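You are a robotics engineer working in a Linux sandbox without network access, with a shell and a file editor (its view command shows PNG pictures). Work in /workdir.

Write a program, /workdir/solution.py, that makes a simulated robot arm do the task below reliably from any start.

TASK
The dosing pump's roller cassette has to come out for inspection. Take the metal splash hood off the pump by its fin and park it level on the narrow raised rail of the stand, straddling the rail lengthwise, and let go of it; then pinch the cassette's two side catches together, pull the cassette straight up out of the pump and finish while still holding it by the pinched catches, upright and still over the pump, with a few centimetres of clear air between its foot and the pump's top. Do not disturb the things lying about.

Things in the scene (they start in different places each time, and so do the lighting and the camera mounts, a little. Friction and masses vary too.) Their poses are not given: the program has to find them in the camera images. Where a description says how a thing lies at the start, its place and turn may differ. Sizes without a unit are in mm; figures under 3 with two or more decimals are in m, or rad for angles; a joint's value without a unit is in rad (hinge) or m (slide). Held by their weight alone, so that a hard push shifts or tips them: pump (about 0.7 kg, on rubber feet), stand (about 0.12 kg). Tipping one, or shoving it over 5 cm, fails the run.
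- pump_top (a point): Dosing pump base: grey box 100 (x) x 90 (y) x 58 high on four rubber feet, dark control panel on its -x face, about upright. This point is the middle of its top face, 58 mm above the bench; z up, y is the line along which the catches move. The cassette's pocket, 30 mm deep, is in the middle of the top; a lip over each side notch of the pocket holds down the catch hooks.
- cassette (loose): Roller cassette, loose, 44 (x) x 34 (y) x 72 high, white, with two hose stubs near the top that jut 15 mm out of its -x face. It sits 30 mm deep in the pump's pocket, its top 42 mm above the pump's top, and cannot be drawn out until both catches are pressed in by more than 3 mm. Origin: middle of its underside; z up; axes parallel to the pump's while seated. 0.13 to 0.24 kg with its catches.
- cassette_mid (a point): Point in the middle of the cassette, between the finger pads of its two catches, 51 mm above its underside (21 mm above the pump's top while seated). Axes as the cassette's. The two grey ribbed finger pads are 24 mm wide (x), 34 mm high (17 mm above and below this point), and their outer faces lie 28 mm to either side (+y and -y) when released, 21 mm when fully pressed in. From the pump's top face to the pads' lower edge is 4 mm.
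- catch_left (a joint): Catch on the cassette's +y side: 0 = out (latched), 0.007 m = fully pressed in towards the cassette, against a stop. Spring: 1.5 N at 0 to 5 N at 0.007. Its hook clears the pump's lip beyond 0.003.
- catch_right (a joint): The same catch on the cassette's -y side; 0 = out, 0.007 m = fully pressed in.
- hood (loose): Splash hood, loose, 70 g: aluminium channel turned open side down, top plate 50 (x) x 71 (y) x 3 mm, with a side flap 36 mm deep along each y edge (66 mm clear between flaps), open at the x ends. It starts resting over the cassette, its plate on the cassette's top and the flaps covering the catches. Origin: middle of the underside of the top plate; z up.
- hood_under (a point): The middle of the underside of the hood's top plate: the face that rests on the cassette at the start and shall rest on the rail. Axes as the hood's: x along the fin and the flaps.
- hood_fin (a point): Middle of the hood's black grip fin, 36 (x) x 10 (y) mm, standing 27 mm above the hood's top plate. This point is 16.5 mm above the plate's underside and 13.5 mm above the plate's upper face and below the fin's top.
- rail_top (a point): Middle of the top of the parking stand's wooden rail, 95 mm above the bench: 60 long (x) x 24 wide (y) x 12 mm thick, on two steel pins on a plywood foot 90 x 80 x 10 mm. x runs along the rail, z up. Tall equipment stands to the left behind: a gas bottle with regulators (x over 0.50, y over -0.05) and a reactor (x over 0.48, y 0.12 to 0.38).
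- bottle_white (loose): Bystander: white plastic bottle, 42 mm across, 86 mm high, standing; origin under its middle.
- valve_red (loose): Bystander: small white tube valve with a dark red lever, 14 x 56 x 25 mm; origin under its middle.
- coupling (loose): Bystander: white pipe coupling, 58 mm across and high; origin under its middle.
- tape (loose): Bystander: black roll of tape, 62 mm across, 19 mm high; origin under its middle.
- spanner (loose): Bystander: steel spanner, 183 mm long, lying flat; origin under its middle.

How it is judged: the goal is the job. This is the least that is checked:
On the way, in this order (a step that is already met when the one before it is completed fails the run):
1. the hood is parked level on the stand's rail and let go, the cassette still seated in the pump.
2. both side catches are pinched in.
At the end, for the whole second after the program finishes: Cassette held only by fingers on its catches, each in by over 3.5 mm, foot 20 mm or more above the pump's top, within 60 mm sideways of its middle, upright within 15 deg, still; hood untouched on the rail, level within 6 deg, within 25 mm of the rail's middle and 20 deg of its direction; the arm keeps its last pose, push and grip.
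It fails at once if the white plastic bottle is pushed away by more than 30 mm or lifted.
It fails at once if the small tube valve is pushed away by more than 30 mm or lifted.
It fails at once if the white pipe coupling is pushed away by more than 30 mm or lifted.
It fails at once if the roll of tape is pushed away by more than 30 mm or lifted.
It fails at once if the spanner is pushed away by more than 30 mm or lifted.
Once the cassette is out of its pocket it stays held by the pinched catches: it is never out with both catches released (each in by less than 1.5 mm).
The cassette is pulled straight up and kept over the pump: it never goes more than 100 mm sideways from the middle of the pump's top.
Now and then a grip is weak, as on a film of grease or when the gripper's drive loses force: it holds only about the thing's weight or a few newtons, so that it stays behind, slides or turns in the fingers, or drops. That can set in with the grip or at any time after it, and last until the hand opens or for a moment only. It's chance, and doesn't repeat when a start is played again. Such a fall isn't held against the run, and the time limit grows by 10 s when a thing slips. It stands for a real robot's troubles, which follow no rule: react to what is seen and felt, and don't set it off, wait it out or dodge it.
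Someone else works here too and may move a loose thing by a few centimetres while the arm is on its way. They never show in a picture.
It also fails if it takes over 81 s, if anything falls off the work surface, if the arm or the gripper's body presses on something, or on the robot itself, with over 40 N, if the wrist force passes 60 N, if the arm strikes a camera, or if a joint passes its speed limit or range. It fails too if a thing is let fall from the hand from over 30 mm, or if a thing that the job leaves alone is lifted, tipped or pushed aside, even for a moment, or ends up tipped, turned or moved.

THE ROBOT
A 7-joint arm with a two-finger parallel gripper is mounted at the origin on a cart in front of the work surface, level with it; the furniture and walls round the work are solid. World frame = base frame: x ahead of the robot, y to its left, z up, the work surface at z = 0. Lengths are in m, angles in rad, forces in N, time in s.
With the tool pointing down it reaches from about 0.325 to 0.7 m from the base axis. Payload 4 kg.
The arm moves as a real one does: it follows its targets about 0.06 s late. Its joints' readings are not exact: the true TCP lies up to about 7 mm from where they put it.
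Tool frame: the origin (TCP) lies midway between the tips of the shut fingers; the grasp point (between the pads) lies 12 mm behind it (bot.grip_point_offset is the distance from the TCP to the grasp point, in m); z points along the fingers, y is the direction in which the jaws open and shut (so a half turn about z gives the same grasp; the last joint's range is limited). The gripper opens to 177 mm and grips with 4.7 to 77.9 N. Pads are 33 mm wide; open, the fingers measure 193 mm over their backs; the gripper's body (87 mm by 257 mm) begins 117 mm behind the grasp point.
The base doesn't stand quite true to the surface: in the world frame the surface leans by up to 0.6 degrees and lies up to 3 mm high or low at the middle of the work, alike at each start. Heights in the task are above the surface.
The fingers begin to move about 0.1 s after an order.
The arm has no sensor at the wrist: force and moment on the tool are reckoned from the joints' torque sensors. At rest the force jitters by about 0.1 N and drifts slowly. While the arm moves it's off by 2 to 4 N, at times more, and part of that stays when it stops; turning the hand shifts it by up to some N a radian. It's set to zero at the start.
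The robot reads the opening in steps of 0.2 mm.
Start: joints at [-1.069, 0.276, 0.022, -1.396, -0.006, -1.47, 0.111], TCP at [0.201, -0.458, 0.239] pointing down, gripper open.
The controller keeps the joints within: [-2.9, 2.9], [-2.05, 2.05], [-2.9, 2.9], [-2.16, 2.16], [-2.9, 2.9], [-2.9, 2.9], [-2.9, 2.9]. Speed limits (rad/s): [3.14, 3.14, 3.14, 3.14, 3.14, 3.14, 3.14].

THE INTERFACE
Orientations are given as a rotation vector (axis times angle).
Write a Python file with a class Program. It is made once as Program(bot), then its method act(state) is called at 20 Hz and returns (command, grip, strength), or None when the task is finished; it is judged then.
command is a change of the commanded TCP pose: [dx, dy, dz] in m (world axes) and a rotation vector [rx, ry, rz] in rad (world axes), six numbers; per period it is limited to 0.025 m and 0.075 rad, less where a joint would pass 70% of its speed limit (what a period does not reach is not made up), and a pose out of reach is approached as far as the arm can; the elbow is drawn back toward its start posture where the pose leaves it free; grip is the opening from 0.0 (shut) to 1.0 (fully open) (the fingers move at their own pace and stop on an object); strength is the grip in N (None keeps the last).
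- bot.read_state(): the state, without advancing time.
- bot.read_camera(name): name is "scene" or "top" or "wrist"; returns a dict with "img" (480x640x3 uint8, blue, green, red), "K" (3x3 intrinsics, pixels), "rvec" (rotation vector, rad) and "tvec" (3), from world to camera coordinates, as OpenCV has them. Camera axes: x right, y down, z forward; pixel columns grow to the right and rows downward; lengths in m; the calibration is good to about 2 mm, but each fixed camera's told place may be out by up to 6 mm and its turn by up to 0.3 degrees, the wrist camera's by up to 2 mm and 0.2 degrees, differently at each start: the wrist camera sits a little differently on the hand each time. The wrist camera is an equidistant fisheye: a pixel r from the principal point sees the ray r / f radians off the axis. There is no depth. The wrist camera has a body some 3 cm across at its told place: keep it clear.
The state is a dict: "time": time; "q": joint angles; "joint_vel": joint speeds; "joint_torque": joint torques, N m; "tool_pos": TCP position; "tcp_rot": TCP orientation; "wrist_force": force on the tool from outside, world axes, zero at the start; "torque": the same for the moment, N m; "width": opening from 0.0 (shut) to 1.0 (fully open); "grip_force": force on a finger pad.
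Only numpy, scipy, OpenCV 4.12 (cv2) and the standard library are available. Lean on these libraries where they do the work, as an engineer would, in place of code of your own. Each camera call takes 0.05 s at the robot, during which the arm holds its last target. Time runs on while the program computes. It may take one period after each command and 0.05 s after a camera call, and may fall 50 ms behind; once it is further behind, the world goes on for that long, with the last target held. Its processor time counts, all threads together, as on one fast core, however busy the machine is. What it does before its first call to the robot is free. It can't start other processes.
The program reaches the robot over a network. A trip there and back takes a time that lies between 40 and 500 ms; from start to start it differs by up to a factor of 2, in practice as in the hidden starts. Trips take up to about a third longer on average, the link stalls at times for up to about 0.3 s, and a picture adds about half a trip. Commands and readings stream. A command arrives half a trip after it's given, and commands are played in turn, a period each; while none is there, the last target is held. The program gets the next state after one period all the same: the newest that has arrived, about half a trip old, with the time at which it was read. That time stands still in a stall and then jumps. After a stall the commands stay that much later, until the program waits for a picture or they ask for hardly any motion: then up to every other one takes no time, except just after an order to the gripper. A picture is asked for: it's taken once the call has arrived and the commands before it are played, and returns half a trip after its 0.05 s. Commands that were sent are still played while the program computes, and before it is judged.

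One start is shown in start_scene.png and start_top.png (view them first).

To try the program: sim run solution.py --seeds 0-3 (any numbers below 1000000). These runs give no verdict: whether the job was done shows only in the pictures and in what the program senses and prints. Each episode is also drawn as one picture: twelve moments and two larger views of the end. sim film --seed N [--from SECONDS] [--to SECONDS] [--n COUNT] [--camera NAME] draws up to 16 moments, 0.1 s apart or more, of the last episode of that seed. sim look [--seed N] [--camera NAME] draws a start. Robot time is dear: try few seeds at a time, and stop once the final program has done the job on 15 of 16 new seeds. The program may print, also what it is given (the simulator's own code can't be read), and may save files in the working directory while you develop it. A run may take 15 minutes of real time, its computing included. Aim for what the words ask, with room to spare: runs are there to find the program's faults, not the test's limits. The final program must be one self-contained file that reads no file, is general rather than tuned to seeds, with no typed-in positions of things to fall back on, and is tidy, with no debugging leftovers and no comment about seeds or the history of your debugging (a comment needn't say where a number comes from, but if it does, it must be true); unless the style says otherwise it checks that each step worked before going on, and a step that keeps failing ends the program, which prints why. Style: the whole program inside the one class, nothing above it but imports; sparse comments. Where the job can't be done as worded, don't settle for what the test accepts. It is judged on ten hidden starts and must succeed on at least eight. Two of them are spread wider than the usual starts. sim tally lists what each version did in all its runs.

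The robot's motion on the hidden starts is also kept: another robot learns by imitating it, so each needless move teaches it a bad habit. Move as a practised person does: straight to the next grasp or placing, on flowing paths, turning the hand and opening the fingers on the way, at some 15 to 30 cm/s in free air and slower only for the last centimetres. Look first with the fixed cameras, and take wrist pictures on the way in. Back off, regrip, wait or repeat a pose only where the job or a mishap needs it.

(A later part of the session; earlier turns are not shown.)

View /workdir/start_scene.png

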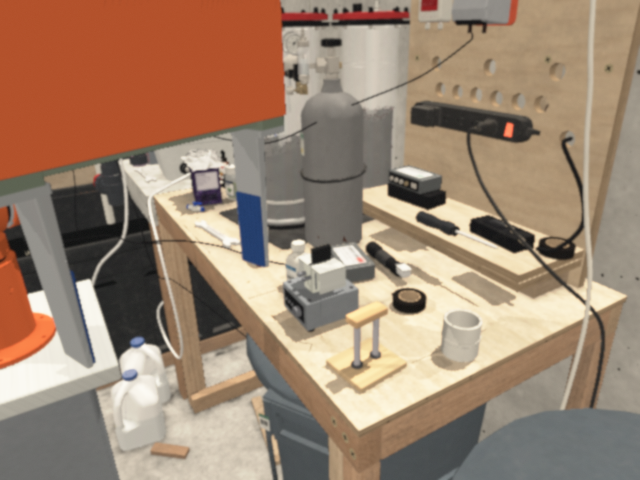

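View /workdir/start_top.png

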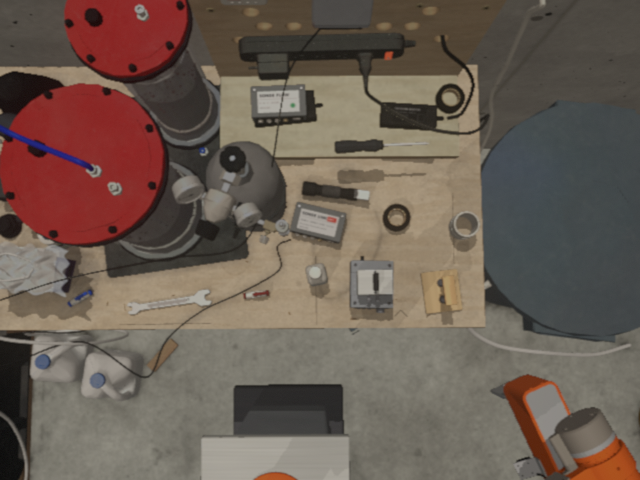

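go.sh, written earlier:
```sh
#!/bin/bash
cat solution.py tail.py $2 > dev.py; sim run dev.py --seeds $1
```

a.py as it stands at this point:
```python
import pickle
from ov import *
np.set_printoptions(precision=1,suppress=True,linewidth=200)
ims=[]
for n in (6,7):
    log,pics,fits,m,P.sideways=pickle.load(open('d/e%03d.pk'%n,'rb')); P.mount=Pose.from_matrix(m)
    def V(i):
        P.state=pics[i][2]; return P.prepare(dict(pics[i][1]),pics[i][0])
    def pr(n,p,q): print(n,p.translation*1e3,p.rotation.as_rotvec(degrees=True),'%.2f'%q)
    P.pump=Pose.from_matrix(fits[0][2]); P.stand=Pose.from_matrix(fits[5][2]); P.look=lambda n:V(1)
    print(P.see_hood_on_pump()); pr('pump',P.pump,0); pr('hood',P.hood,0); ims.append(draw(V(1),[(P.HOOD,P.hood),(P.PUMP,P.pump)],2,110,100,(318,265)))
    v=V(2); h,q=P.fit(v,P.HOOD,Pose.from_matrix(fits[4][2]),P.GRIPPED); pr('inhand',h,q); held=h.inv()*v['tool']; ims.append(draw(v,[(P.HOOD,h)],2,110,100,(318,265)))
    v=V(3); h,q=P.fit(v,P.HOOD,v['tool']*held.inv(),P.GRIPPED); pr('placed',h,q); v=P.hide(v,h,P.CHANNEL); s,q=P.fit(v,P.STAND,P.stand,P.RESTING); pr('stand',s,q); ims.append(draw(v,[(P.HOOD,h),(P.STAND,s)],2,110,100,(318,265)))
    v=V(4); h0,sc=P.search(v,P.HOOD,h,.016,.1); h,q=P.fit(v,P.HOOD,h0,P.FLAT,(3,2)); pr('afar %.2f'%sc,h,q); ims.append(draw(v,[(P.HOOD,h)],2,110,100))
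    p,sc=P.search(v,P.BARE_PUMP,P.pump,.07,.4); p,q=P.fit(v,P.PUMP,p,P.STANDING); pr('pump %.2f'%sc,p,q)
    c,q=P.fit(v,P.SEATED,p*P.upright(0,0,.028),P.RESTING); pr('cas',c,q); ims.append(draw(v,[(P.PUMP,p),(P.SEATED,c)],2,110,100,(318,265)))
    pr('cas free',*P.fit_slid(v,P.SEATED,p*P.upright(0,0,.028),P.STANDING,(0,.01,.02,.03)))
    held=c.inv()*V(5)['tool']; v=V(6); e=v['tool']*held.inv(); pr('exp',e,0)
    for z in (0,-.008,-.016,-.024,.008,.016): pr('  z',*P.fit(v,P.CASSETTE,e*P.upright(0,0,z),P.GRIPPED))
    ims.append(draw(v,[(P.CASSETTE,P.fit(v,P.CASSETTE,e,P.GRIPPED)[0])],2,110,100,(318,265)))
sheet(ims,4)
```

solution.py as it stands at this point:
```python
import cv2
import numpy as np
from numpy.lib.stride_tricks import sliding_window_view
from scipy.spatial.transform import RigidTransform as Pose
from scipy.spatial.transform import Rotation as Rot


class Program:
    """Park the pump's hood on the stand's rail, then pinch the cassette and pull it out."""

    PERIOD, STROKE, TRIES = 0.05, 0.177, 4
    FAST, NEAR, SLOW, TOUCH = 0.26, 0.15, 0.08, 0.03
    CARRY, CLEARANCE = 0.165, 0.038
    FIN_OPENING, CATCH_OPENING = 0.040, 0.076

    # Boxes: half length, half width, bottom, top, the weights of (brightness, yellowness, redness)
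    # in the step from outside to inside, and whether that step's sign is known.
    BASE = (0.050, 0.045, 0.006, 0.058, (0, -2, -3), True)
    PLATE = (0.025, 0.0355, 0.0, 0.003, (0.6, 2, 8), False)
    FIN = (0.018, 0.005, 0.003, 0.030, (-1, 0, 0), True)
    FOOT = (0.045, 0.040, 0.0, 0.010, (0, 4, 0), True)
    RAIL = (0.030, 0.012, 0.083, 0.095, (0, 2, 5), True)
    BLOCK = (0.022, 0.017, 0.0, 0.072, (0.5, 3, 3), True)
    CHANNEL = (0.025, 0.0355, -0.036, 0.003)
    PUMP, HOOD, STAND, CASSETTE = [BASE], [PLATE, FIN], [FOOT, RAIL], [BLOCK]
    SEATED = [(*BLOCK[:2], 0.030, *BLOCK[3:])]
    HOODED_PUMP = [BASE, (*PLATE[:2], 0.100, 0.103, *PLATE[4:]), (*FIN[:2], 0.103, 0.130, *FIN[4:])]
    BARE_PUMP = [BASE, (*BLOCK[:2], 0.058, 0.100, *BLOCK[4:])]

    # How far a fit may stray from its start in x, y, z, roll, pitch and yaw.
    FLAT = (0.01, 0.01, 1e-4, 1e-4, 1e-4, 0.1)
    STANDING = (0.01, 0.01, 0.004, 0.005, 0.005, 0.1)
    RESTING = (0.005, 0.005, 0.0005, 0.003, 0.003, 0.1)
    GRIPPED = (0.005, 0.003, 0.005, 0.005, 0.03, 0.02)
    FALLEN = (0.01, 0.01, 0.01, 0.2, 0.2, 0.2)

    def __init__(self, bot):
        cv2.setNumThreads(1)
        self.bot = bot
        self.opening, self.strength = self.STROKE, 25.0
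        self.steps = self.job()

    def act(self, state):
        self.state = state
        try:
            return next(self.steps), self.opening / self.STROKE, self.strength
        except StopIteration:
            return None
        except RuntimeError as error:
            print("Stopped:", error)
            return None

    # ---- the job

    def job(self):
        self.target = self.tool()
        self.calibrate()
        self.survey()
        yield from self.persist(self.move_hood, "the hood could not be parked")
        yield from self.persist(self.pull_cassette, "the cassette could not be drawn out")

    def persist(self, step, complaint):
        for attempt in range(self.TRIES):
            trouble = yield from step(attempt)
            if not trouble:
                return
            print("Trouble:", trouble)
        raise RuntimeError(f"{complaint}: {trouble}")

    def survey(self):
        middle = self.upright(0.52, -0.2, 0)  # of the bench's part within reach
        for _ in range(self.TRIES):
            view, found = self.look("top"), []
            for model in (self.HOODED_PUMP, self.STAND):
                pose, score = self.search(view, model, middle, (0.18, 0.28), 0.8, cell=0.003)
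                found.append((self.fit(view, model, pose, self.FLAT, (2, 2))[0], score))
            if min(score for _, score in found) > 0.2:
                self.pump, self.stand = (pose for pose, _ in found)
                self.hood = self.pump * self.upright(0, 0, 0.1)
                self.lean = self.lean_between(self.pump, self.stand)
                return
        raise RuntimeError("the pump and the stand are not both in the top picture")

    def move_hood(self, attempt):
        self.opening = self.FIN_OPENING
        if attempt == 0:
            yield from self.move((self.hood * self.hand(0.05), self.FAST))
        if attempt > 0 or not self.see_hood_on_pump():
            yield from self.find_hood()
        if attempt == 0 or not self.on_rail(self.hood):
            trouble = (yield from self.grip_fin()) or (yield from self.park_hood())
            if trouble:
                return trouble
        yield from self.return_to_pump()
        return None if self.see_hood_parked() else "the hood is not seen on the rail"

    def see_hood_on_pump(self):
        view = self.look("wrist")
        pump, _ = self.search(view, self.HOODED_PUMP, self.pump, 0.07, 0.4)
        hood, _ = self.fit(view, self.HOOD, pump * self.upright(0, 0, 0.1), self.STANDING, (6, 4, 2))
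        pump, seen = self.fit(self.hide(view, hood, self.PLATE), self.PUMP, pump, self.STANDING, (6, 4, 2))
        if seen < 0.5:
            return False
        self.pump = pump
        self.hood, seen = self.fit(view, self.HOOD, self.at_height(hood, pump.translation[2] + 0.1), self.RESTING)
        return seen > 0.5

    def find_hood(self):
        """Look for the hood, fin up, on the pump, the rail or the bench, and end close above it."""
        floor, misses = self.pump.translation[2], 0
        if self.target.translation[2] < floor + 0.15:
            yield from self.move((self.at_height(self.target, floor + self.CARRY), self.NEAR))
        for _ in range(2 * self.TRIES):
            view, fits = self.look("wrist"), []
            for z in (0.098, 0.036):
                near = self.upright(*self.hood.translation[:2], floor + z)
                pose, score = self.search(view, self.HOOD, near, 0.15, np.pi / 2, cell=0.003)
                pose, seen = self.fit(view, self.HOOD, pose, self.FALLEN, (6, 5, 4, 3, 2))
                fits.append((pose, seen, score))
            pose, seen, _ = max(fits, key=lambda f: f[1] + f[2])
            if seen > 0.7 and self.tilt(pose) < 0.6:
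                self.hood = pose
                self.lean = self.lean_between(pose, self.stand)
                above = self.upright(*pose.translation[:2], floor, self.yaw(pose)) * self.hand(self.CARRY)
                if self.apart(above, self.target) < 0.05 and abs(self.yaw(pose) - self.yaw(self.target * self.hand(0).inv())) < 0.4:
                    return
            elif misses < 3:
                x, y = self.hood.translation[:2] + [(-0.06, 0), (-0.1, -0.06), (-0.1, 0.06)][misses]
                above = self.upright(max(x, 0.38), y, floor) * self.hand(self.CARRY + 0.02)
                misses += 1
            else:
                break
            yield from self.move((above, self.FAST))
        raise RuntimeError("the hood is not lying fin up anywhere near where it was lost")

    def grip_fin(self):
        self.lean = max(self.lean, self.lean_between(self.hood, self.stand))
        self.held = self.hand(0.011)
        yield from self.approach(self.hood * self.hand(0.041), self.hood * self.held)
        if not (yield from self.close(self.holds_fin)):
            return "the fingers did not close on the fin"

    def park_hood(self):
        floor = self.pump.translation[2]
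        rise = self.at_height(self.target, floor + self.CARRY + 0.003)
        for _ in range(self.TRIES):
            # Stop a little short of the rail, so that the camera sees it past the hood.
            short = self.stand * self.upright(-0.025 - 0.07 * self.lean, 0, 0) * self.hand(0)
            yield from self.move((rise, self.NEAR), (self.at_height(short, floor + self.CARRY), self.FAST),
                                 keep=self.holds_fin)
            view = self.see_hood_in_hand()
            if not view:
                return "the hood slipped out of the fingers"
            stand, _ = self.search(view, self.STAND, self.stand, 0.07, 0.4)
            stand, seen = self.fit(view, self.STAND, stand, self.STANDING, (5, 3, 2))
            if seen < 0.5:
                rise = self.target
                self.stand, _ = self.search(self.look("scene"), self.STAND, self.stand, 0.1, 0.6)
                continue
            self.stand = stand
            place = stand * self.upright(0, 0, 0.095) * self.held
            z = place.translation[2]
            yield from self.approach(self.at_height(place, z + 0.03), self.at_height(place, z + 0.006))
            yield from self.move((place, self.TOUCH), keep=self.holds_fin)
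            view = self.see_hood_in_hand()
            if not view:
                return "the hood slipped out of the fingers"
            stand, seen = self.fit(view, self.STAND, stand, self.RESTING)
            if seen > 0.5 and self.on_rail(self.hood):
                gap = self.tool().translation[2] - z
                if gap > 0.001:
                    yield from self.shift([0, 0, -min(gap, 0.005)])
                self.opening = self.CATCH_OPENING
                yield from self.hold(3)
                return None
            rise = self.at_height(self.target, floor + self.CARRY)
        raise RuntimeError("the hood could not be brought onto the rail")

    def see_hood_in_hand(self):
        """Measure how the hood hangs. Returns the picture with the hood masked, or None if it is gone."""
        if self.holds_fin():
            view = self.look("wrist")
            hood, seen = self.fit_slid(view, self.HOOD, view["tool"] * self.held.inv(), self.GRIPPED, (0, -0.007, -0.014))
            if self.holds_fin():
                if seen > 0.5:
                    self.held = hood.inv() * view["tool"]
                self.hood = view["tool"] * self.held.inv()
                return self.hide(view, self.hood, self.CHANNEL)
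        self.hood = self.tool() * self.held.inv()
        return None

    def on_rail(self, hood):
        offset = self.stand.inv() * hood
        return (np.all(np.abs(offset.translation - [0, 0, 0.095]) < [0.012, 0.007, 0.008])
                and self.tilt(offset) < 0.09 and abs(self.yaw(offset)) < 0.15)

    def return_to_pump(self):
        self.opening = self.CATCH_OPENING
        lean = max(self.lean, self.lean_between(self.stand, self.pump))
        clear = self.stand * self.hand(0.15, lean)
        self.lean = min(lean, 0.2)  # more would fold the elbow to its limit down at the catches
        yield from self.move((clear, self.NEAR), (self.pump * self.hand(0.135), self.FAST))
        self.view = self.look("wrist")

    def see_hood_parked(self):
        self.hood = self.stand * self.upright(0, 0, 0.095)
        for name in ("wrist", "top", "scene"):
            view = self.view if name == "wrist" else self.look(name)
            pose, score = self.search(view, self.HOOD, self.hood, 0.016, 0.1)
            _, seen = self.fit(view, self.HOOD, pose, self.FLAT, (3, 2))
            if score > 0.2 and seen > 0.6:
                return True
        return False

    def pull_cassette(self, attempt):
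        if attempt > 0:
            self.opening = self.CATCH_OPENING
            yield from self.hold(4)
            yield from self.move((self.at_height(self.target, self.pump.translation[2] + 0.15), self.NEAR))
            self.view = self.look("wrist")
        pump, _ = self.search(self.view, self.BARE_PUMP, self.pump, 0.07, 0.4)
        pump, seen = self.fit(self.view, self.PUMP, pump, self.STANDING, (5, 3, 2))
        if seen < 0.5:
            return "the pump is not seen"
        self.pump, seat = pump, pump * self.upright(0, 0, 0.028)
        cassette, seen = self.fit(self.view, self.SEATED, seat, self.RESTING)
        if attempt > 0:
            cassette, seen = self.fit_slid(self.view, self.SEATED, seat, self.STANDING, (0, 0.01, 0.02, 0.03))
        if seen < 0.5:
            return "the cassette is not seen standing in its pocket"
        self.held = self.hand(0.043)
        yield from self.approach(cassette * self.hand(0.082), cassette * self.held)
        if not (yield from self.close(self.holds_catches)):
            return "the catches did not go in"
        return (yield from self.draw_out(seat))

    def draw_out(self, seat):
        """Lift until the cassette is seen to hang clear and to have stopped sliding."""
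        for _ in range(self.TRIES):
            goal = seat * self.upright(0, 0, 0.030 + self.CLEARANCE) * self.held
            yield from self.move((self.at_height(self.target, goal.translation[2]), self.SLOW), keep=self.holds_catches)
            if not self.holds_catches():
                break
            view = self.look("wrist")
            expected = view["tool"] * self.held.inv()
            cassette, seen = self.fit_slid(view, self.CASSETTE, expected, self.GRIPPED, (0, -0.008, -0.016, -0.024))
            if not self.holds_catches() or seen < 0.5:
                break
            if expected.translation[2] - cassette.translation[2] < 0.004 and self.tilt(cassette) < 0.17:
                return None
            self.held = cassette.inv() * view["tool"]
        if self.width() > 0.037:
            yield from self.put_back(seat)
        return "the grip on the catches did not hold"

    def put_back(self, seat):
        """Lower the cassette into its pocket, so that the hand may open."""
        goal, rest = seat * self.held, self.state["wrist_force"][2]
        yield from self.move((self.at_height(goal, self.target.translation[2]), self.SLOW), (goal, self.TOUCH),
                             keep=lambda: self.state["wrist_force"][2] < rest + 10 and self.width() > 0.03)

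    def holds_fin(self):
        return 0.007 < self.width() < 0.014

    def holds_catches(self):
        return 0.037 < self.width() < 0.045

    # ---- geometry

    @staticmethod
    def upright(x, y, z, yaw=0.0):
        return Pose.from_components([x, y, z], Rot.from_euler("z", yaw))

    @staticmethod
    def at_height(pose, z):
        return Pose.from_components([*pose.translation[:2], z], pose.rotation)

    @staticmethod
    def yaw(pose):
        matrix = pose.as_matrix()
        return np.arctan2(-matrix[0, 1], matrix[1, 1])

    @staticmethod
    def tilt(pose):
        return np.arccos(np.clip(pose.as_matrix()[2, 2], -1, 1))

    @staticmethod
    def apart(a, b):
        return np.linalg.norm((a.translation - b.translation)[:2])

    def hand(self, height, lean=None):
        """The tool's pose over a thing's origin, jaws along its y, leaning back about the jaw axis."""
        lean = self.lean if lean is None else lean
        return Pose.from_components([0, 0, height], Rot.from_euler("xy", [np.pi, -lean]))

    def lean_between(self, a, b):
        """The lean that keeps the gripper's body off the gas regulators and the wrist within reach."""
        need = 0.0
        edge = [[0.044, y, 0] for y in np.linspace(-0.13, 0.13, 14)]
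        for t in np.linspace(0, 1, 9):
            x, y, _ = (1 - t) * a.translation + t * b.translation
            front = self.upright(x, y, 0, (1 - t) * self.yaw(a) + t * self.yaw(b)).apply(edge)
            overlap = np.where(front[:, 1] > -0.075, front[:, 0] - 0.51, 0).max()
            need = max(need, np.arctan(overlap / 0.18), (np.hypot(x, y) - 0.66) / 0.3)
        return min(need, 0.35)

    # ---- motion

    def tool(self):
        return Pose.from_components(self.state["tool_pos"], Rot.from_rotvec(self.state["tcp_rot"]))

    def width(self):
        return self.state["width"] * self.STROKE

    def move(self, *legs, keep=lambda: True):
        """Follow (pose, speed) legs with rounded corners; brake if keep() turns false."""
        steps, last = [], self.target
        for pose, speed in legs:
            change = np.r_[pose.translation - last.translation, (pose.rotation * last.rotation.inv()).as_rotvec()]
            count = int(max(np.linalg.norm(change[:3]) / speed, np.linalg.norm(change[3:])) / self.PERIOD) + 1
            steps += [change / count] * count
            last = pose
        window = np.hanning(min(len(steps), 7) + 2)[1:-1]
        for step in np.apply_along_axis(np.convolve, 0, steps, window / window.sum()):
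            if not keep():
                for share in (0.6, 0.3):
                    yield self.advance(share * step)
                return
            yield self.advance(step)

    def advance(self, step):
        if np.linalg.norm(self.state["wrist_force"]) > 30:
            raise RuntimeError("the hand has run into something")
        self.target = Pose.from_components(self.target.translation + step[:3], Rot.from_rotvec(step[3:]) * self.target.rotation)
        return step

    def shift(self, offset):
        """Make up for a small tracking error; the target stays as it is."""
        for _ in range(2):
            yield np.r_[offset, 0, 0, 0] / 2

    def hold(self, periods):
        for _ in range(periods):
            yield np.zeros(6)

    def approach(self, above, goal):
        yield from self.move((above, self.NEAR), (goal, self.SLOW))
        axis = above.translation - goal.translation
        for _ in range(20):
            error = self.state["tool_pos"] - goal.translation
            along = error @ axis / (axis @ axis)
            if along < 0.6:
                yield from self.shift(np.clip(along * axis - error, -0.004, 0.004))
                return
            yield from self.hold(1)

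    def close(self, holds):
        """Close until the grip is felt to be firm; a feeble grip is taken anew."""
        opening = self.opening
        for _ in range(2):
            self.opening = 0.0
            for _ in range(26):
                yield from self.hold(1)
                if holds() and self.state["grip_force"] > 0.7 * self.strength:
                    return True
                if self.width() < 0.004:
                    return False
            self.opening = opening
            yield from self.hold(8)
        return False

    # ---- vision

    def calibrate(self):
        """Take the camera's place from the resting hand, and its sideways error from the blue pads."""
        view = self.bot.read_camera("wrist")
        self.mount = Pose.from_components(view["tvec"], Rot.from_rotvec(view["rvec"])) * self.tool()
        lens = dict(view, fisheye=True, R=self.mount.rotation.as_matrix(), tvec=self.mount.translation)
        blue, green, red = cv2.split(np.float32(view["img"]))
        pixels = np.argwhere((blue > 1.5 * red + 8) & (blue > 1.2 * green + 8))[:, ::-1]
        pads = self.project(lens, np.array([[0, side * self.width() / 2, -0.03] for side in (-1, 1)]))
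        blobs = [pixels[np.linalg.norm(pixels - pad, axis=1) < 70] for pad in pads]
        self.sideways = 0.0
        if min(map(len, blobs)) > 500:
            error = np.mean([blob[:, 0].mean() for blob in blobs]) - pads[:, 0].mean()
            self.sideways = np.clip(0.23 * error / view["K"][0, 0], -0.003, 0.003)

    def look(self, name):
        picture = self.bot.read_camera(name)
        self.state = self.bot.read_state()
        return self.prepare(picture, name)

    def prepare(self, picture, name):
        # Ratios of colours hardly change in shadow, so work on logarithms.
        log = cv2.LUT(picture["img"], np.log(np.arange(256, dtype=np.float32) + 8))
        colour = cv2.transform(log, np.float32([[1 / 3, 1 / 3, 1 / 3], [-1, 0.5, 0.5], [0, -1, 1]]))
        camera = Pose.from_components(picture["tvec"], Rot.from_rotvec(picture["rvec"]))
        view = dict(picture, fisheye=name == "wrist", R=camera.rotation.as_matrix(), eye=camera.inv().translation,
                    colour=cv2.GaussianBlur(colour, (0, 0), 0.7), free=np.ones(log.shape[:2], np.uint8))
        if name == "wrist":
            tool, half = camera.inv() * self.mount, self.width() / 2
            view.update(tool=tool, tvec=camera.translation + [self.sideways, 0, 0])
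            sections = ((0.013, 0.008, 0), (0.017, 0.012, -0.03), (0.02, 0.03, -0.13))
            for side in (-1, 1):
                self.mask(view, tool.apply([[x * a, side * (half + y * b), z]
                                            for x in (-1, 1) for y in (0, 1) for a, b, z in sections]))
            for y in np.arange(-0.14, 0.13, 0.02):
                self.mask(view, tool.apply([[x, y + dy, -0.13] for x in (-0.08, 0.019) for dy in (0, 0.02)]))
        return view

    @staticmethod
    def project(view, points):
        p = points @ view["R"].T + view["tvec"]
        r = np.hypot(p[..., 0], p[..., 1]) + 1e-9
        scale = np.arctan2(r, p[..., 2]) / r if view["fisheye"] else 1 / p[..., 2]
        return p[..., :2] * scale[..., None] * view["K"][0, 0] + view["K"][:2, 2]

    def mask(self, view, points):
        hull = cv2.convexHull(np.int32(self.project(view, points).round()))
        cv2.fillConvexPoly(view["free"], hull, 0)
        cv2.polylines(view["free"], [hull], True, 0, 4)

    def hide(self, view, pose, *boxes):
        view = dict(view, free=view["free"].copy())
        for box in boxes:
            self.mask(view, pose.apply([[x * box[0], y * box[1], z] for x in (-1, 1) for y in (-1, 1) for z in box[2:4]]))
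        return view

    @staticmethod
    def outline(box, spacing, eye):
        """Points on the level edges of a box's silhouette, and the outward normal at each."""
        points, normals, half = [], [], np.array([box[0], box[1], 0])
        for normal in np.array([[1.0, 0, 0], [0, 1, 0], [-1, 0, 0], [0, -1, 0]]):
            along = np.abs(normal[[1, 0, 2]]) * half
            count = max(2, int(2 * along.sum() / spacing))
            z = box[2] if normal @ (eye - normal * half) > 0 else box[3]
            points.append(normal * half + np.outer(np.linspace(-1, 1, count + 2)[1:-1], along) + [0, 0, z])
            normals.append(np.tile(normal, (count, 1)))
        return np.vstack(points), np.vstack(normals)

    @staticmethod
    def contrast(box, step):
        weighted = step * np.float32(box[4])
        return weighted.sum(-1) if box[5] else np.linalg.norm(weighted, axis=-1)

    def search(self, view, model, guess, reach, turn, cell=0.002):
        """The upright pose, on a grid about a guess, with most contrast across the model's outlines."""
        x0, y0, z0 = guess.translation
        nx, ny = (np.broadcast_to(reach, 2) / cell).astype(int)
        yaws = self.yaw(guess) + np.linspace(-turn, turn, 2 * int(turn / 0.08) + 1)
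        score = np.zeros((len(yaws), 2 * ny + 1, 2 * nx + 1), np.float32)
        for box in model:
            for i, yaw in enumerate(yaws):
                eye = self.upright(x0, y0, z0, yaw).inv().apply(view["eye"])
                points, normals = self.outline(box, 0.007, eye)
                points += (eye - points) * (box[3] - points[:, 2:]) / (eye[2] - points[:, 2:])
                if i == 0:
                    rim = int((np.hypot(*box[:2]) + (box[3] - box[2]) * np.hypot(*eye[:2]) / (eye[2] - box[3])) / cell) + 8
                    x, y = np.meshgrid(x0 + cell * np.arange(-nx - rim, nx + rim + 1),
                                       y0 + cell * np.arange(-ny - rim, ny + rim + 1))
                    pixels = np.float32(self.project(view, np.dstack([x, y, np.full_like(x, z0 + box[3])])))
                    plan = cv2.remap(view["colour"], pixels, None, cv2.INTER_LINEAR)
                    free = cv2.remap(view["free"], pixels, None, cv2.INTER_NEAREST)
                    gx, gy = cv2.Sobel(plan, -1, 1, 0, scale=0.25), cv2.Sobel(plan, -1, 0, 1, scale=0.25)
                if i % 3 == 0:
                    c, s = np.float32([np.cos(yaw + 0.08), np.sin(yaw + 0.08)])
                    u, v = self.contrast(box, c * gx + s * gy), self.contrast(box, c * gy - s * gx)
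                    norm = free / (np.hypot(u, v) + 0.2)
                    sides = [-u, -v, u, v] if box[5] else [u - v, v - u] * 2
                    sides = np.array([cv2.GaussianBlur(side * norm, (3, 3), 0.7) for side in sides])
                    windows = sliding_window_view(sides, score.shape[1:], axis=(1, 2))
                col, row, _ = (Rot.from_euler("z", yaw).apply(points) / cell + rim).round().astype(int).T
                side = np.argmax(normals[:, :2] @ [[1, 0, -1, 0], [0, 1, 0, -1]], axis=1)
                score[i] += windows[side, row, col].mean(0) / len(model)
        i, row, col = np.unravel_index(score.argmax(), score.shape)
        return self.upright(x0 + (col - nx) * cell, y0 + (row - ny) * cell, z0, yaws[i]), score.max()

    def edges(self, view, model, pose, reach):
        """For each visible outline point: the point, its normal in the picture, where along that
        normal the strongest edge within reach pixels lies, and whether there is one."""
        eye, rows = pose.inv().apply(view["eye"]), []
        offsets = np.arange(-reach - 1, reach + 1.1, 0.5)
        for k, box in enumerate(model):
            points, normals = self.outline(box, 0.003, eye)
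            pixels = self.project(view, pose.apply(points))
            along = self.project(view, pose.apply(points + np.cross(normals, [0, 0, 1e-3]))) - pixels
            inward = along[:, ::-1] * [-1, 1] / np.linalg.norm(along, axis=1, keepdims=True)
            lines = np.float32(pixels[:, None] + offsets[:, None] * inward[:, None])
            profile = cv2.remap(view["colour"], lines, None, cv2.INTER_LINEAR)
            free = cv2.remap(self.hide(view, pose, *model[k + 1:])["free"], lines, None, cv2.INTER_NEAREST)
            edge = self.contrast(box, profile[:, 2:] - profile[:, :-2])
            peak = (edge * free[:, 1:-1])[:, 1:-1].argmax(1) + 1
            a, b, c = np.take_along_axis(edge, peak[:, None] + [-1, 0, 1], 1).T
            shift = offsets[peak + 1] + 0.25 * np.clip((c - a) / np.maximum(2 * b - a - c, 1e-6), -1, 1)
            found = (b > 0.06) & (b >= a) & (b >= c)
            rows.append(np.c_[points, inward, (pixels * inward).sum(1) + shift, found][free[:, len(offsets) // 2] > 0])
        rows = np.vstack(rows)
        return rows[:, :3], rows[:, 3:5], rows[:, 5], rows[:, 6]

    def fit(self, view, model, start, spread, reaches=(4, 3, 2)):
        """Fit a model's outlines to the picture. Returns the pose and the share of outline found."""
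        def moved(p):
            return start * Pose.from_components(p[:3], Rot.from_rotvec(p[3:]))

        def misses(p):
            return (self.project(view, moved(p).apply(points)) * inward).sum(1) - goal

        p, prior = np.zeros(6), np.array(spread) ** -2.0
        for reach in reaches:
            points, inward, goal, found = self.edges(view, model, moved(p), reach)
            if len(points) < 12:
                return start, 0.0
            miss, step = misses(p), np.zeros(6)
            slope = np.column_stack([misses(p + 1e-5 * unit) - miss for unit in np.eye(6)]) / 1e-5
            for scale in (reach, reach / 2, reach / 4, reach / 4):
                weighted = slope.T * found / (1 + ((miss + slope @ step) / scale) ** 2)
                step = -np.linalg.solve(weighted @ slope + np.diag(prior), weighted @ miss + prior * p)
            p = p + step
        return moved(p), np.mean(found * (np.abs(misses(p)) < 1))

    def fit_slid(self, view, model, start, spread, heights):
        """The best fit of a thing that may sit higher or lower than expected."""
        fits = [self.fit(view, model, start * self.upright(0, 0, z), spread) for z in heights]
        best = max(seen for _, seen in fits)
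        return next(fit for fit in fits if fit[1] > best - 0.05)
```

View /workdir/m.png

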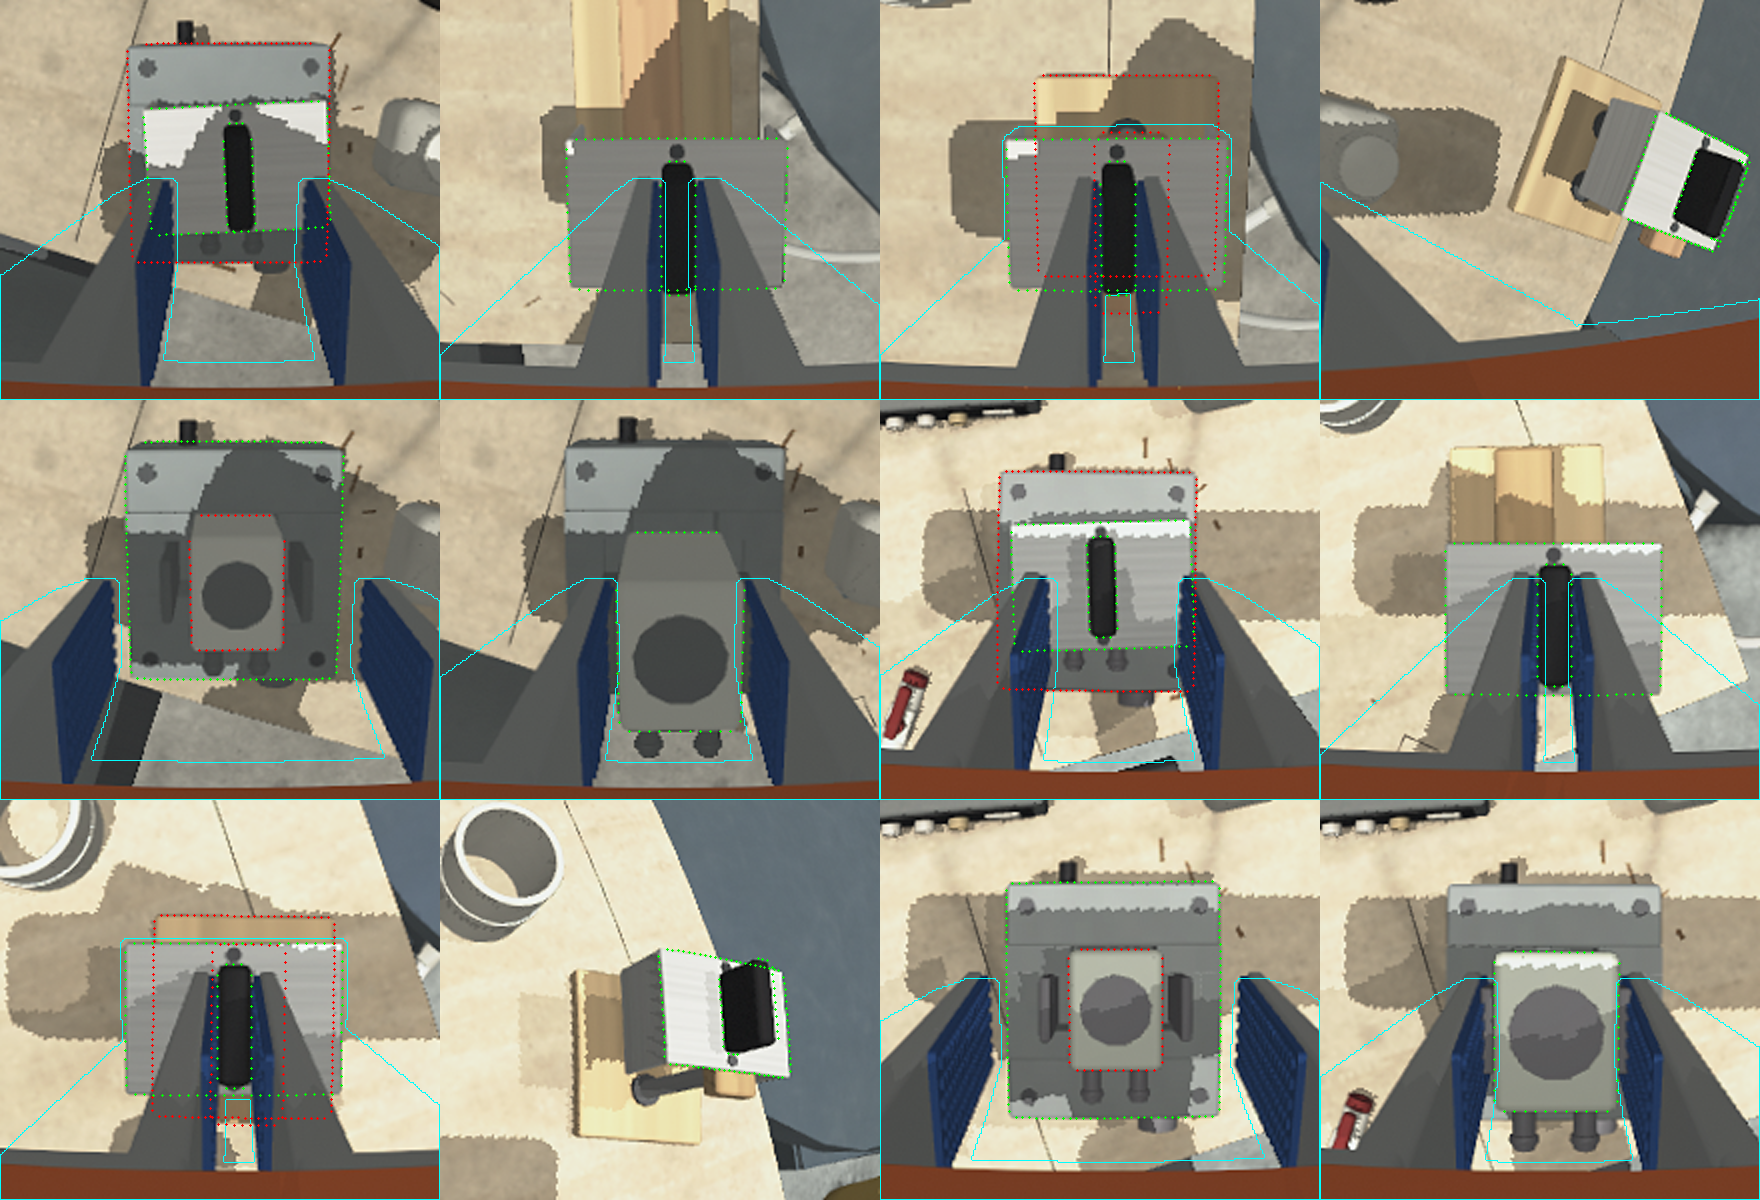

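```bash
cd /workdir; python3 - <<'E'
s=open('solution.py').read()
s=s.replace('''    # Boxes: half length, half width, bottom, top, the weights of (brightness, yellowness, redness)
    # in the step from outside to inside, and whether that step's sign is known.''','''    # Boxes: half length, half width (0 for a disc), bottom, top, the weights of (brightness,
    # yellowness, redness) in the step from outside to inside, and whether that step's sign is known.''')
s=s.replace('''    CHANNEL =''','''    WINDOW = (0.0125, 0, 0.072, 0.072, (-1, -1, 0), True)
    CHANNEL =''')
s=s.replace("[FOOT, RAIL], [BLOCK]","[FOOT, RAIL], [BLOCK, WINDOW]").replace("*BLOCK[3:])]","*BLOCK[3:]), WINDOW]")
s=s.replace('''        points, normals, half = [], []''','''        if box[1] == 0:
            angles = np.linspace(0, 2 * np.pi, 40, endpoint=False)
            normals = np.c_[np.cos(angles), np.sin(angles), 0 * angles]
            return box[0] * normals + [0, 0, box[3]], normals
        points, normals, half = [], []''')
s=s.replace('''((0.013, 0.008, 0), (0.017, 0.012, -0.03), (0.02, 0.03, -0.13))''','''((0.012, 0.006, 0), (0.017, 0.009, -0.03), (0.018, 0.012, -0.13))''').replace("self.width() / 2\n            view.update","self.width() / 2 + 0.001\n            view.update")
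s=s.replace("    FALLEN =","    PINCHED = (0.005, 0.003, 0.03, 0.005, 0.05, 0.02)\n    FALLEN =")
s=s.replace("expected, self.GRIPPED","expected, self.PINCHED")
open('solution.py','w').write(s)
s=open('a.py').read()
s=s.replace("e*P.upright(0,0,z),P.GRIPPED","e*P.upright(0,0,z),P.PINCHED")
s=s.replace("    held=c.inv()","    for r in (.012,.0125,.013):\n        pr('r %g'%r,*P.fit(v,[(r,*P.WINDOW[1:])],c,(.01,.01,1,1e-4,1e-4,1e-4))); pr('   hand',*P.fit(V(5),[(r,*P.WINDOW[1:])],c,(.01,.01,1,1e-4,1e-4,1e-4)))\n    held=c.inv()")
open('a.py','w').write(s)
E
python3 a.py
```

View /workdir/m.png

```text
True
pump [ 473.3 -148.8   -3.8] [-0.   0.1 18.2] 0.00
hood [ 476.  -151.6   96.4] [-0.   0.  20.7] 0.00
inhand [ 498.9 -411.5  146.8] [-0.4  0.6  0.2] 0.92
placed [ 548.9 -397.1   89.5] [0.8 1.3 1.7] 0.95
stand [ 544.9 -401.4   -4.9] [ 0.4 -0.1  1.8] 1.00
afar 0.62 [ 551.3 -398.5   89.5] [ 0.  -0.   1.6] 0.85
pump 0.61 [ 473.2 -149.3   -3.2] [ 0.1  0.  18.7] 0.94
cas [ 472.9 -150.2   24.9] [ 0.1  0.  18.9] 0.87
cas free [ 474.9 -149.4   32. ] [ 0.1 -0.2 18.9] 0.98
r 0.012 [ 476.4 -148.8   40.4] [ 0.1  0.  18.9] 1.00
   hand [ 475.9 -148.5   36.9] [ 0.1  0.  18.9] 1.00
r 0.0125 [ 473.8 -149.8   30.1] [ 0.1  0.  18.9] 1.00
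   hand [ 473.3 -149.5   29.3] [ 0.1  0.  18.9] 1.00
r 0.013 [ 471.2 -150.8   19.7] [ 0.1  0.  18.9] 1.00
   hand [ 470.8 -150.5   21.8] [ 0.1  0.  18.9] 1.00
exp [ 473.7 -150.5   95.2] [ 0.2  0.  18.9] 0.00
  z [ 473.9 -150.1   98.8] [ 0.2  0.1 19. ] 0.79
  z [ 473.8 -150.1   98.6] [ 0.2  0.  19. ] 0.78
  z [ 473.8 -150.1   98.7] [ 0.1  0.1 19. ] 0.78
  z [ 472.8 -149.9   89.1] [ 0.2 -0.2 18.9] 0.16
  z [ 473.9 -150.1   98.8] [ 0.1  0.1 19. ] 0.79
  z [ 473.9 -150.1   98.8] [ 0.2  0.1 19. ] 0.79
True
pump [ 479.3 -141.1   -2.9] [ -0.    0.  -16.7] 0.00
hood [ 477.3 -143.7   97. ] [  0.1  -0.  -14.3] 0.00
inhand [ 467.9 -372.1  142.4] [ -0.2  -0.3 -20.7] 0.99
placed [ 511.9 -370.8   89.3] [  0.3  -0.6 -18.6] 0.97
stand [ 505.2 -373.2   -4.5] [  0.2   0.  -19.1] 0.97
afar 0.63 [ 512.3 -371.4   89.3] [  0.   -0.  -18.7] 0.74
pump 0.61 [ 479.4 -141.3   -4.3] [  0.   -0.1 -16.6] 0.95
cas [ 478.9 -141.7   23.7] [  0.   -0.  -16.9] 1.00
cas free [ 478.8 -141.7   23.3] [  0.    0.  -16.9] 1.00
r 0.012 [ 480.4 -142.1   41.9] [  0.   -0.  -16.9] 1.00
   hand [ 480.8 -141.5   38.1] [  0.   -0.  -16.9] 1.00
r 0.0125 [ 479.5 -141.9   31.3] [  0.   -0.  -16.9] 1.00
   hand [ 479.9 -141.4   30.2] [  0.   -0.  -16.9] 1.00
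r 0.013 [ 478.6 -141.7   20.8] [  0.   -0.  -16.9] 1.00
   hand [ 479.1 -141.2   22.4] [  0.   -0.  -16.9] 1.00
exp [ 478.6 -141.3   92.2] [  0.1   0.1 -17.1] 0.00
  z [ 478.9 -140.7   95. ] [  0.2   0.5 -16.8] 0.93
  z [ 478.9 -140.7   94.9] [  0.2   0.5 -16.7] 0.95
  z [ 478.9 -140.7   95. ] [  0.2   0.6 -16.8] 0.95
  z [ 478.9 -140.7   94.9] [  0.2   0.5 -16.8] 0.93
  z [ 478.9 -140.7   95. ] [  0.2   0.5 -16.7] 0.93
  z [ 478.9 -140.7   94.8] [  0.2   0.5 -16.8] 0.92
```

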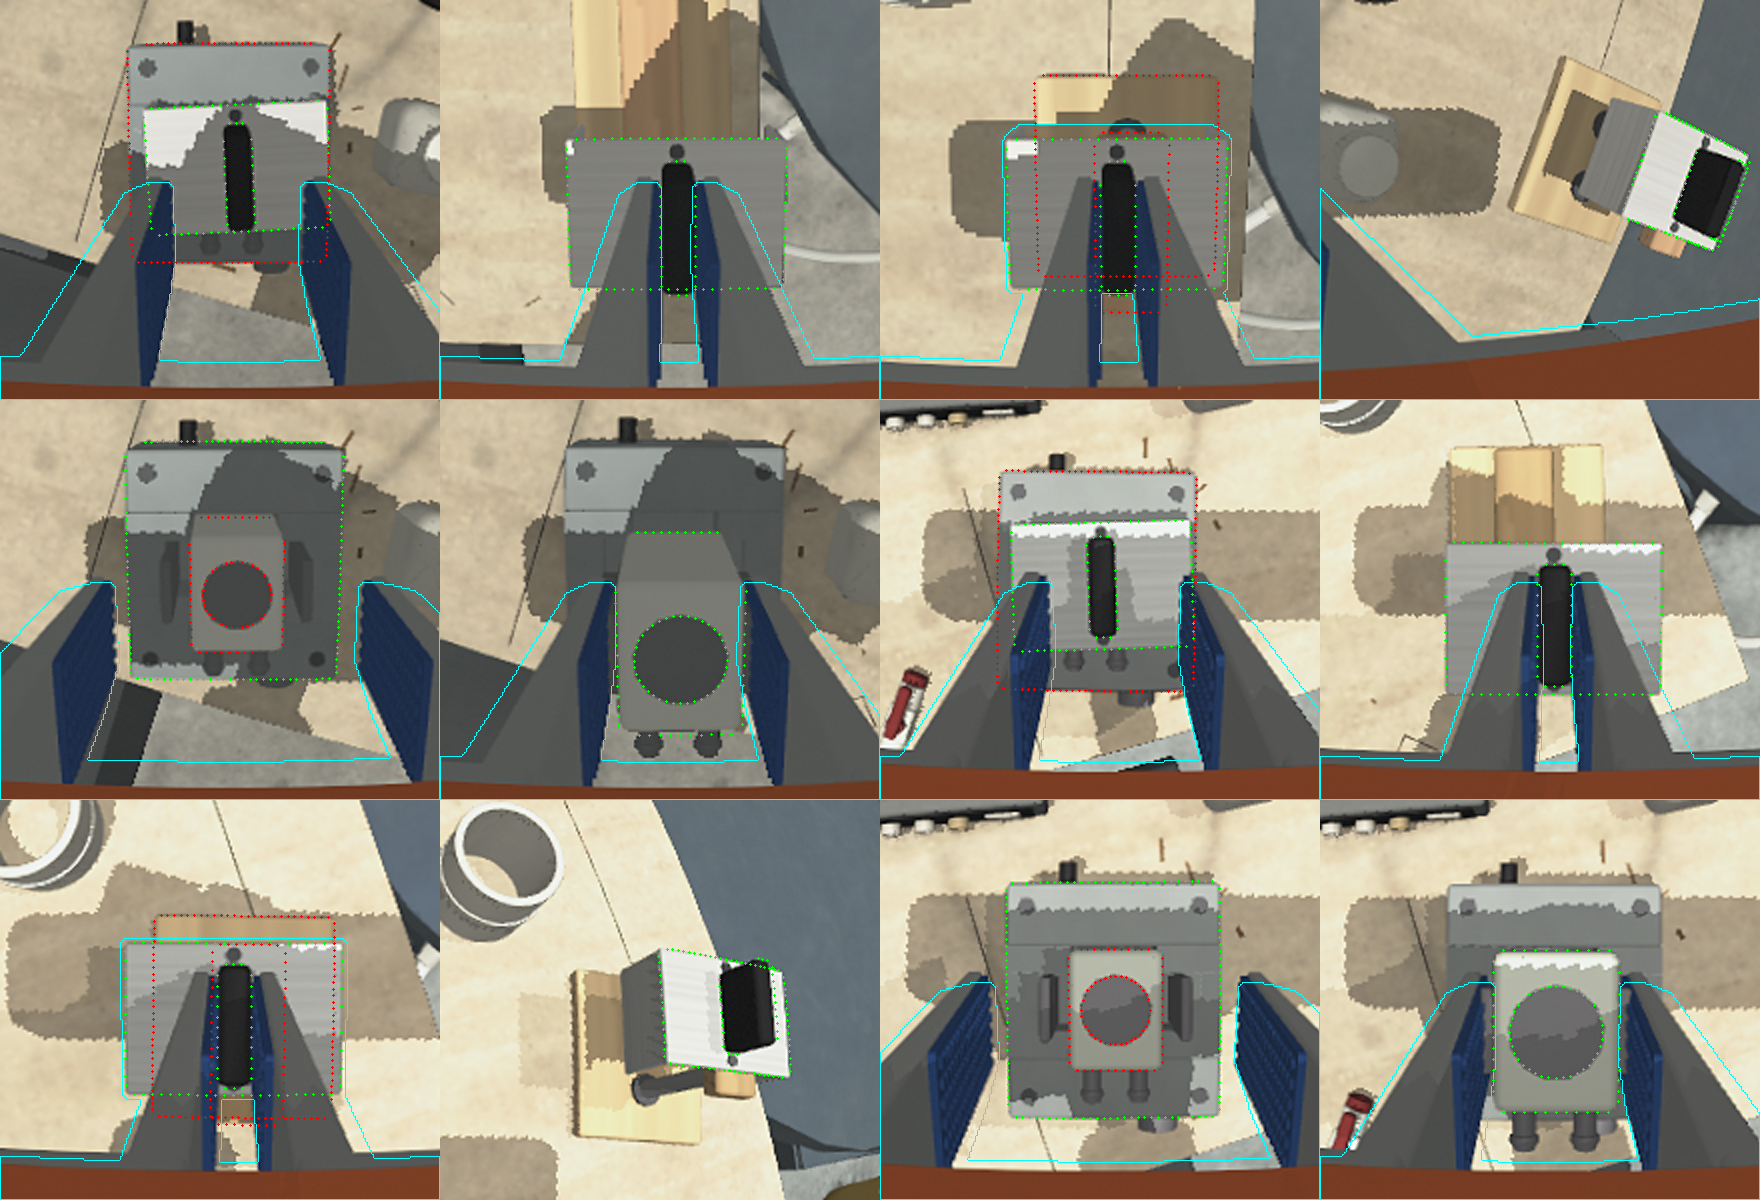

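```bash
cd /workdir; sed -i 's/WINDOW = (0.0125/WINDOW = (0.0128/' solution.py; ./go.sh 113,100,103,124
```

```text
seed 113: ran (15.76 s, 0.43 s of it while the program computed)
  peaks (forces smoothed over 0.04 s; joint_speed as a share of its limit): {'wrist_N': 3.63, 'joint_speed': 0.44}
  printed:
    saved 10 lean 0.20 q4 -2.08 twwwww
seed 100: ran (16.1 s, 0.43 s of it while the program computed)
  peaks (forces smoothed over 0.04 s; joint_speed as a share of its limit): {'wrist_N': 8.25, 'joint_speed': 0.28}
  printed:
    saved 11 lean 0.20 q4 -1.97 twwwwtw
seed 103: ran (13.62 s, 0.51 s of it while the program computed)
  peaks (forces smoothed over 0.04 s; joint_speed as a share of its limit): {'wrist_N': 20.03, 'joint_speed': 0.2}; upsets: ['stand was moved 18 mm at 2.1 s']
  printed:
    saved 9 lean 0.00 q4 -1.73 twwwww
seed 124: ran (15.62 s, 0.39 s of it while the program computed)
  peaks (forces smoothed over 0.04 s; joint_speed as a share of its limit): {'wrist_N': 3.15, 'joint_speed': 0.18}
  printed:
    saved 8 lean 0.00 q4 -1.86 twwwww
seed 100 drawn, picture: /workdir/pics/film_12_100.png
seed 103 drawn, picture: /workdir/pics/film_12_103.png
seed 113 drawn, picture: /workdir/pics/film_12_113.png
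seed 124 drawn, picture: /workdir/pics/film_12_124.png
4 run
```

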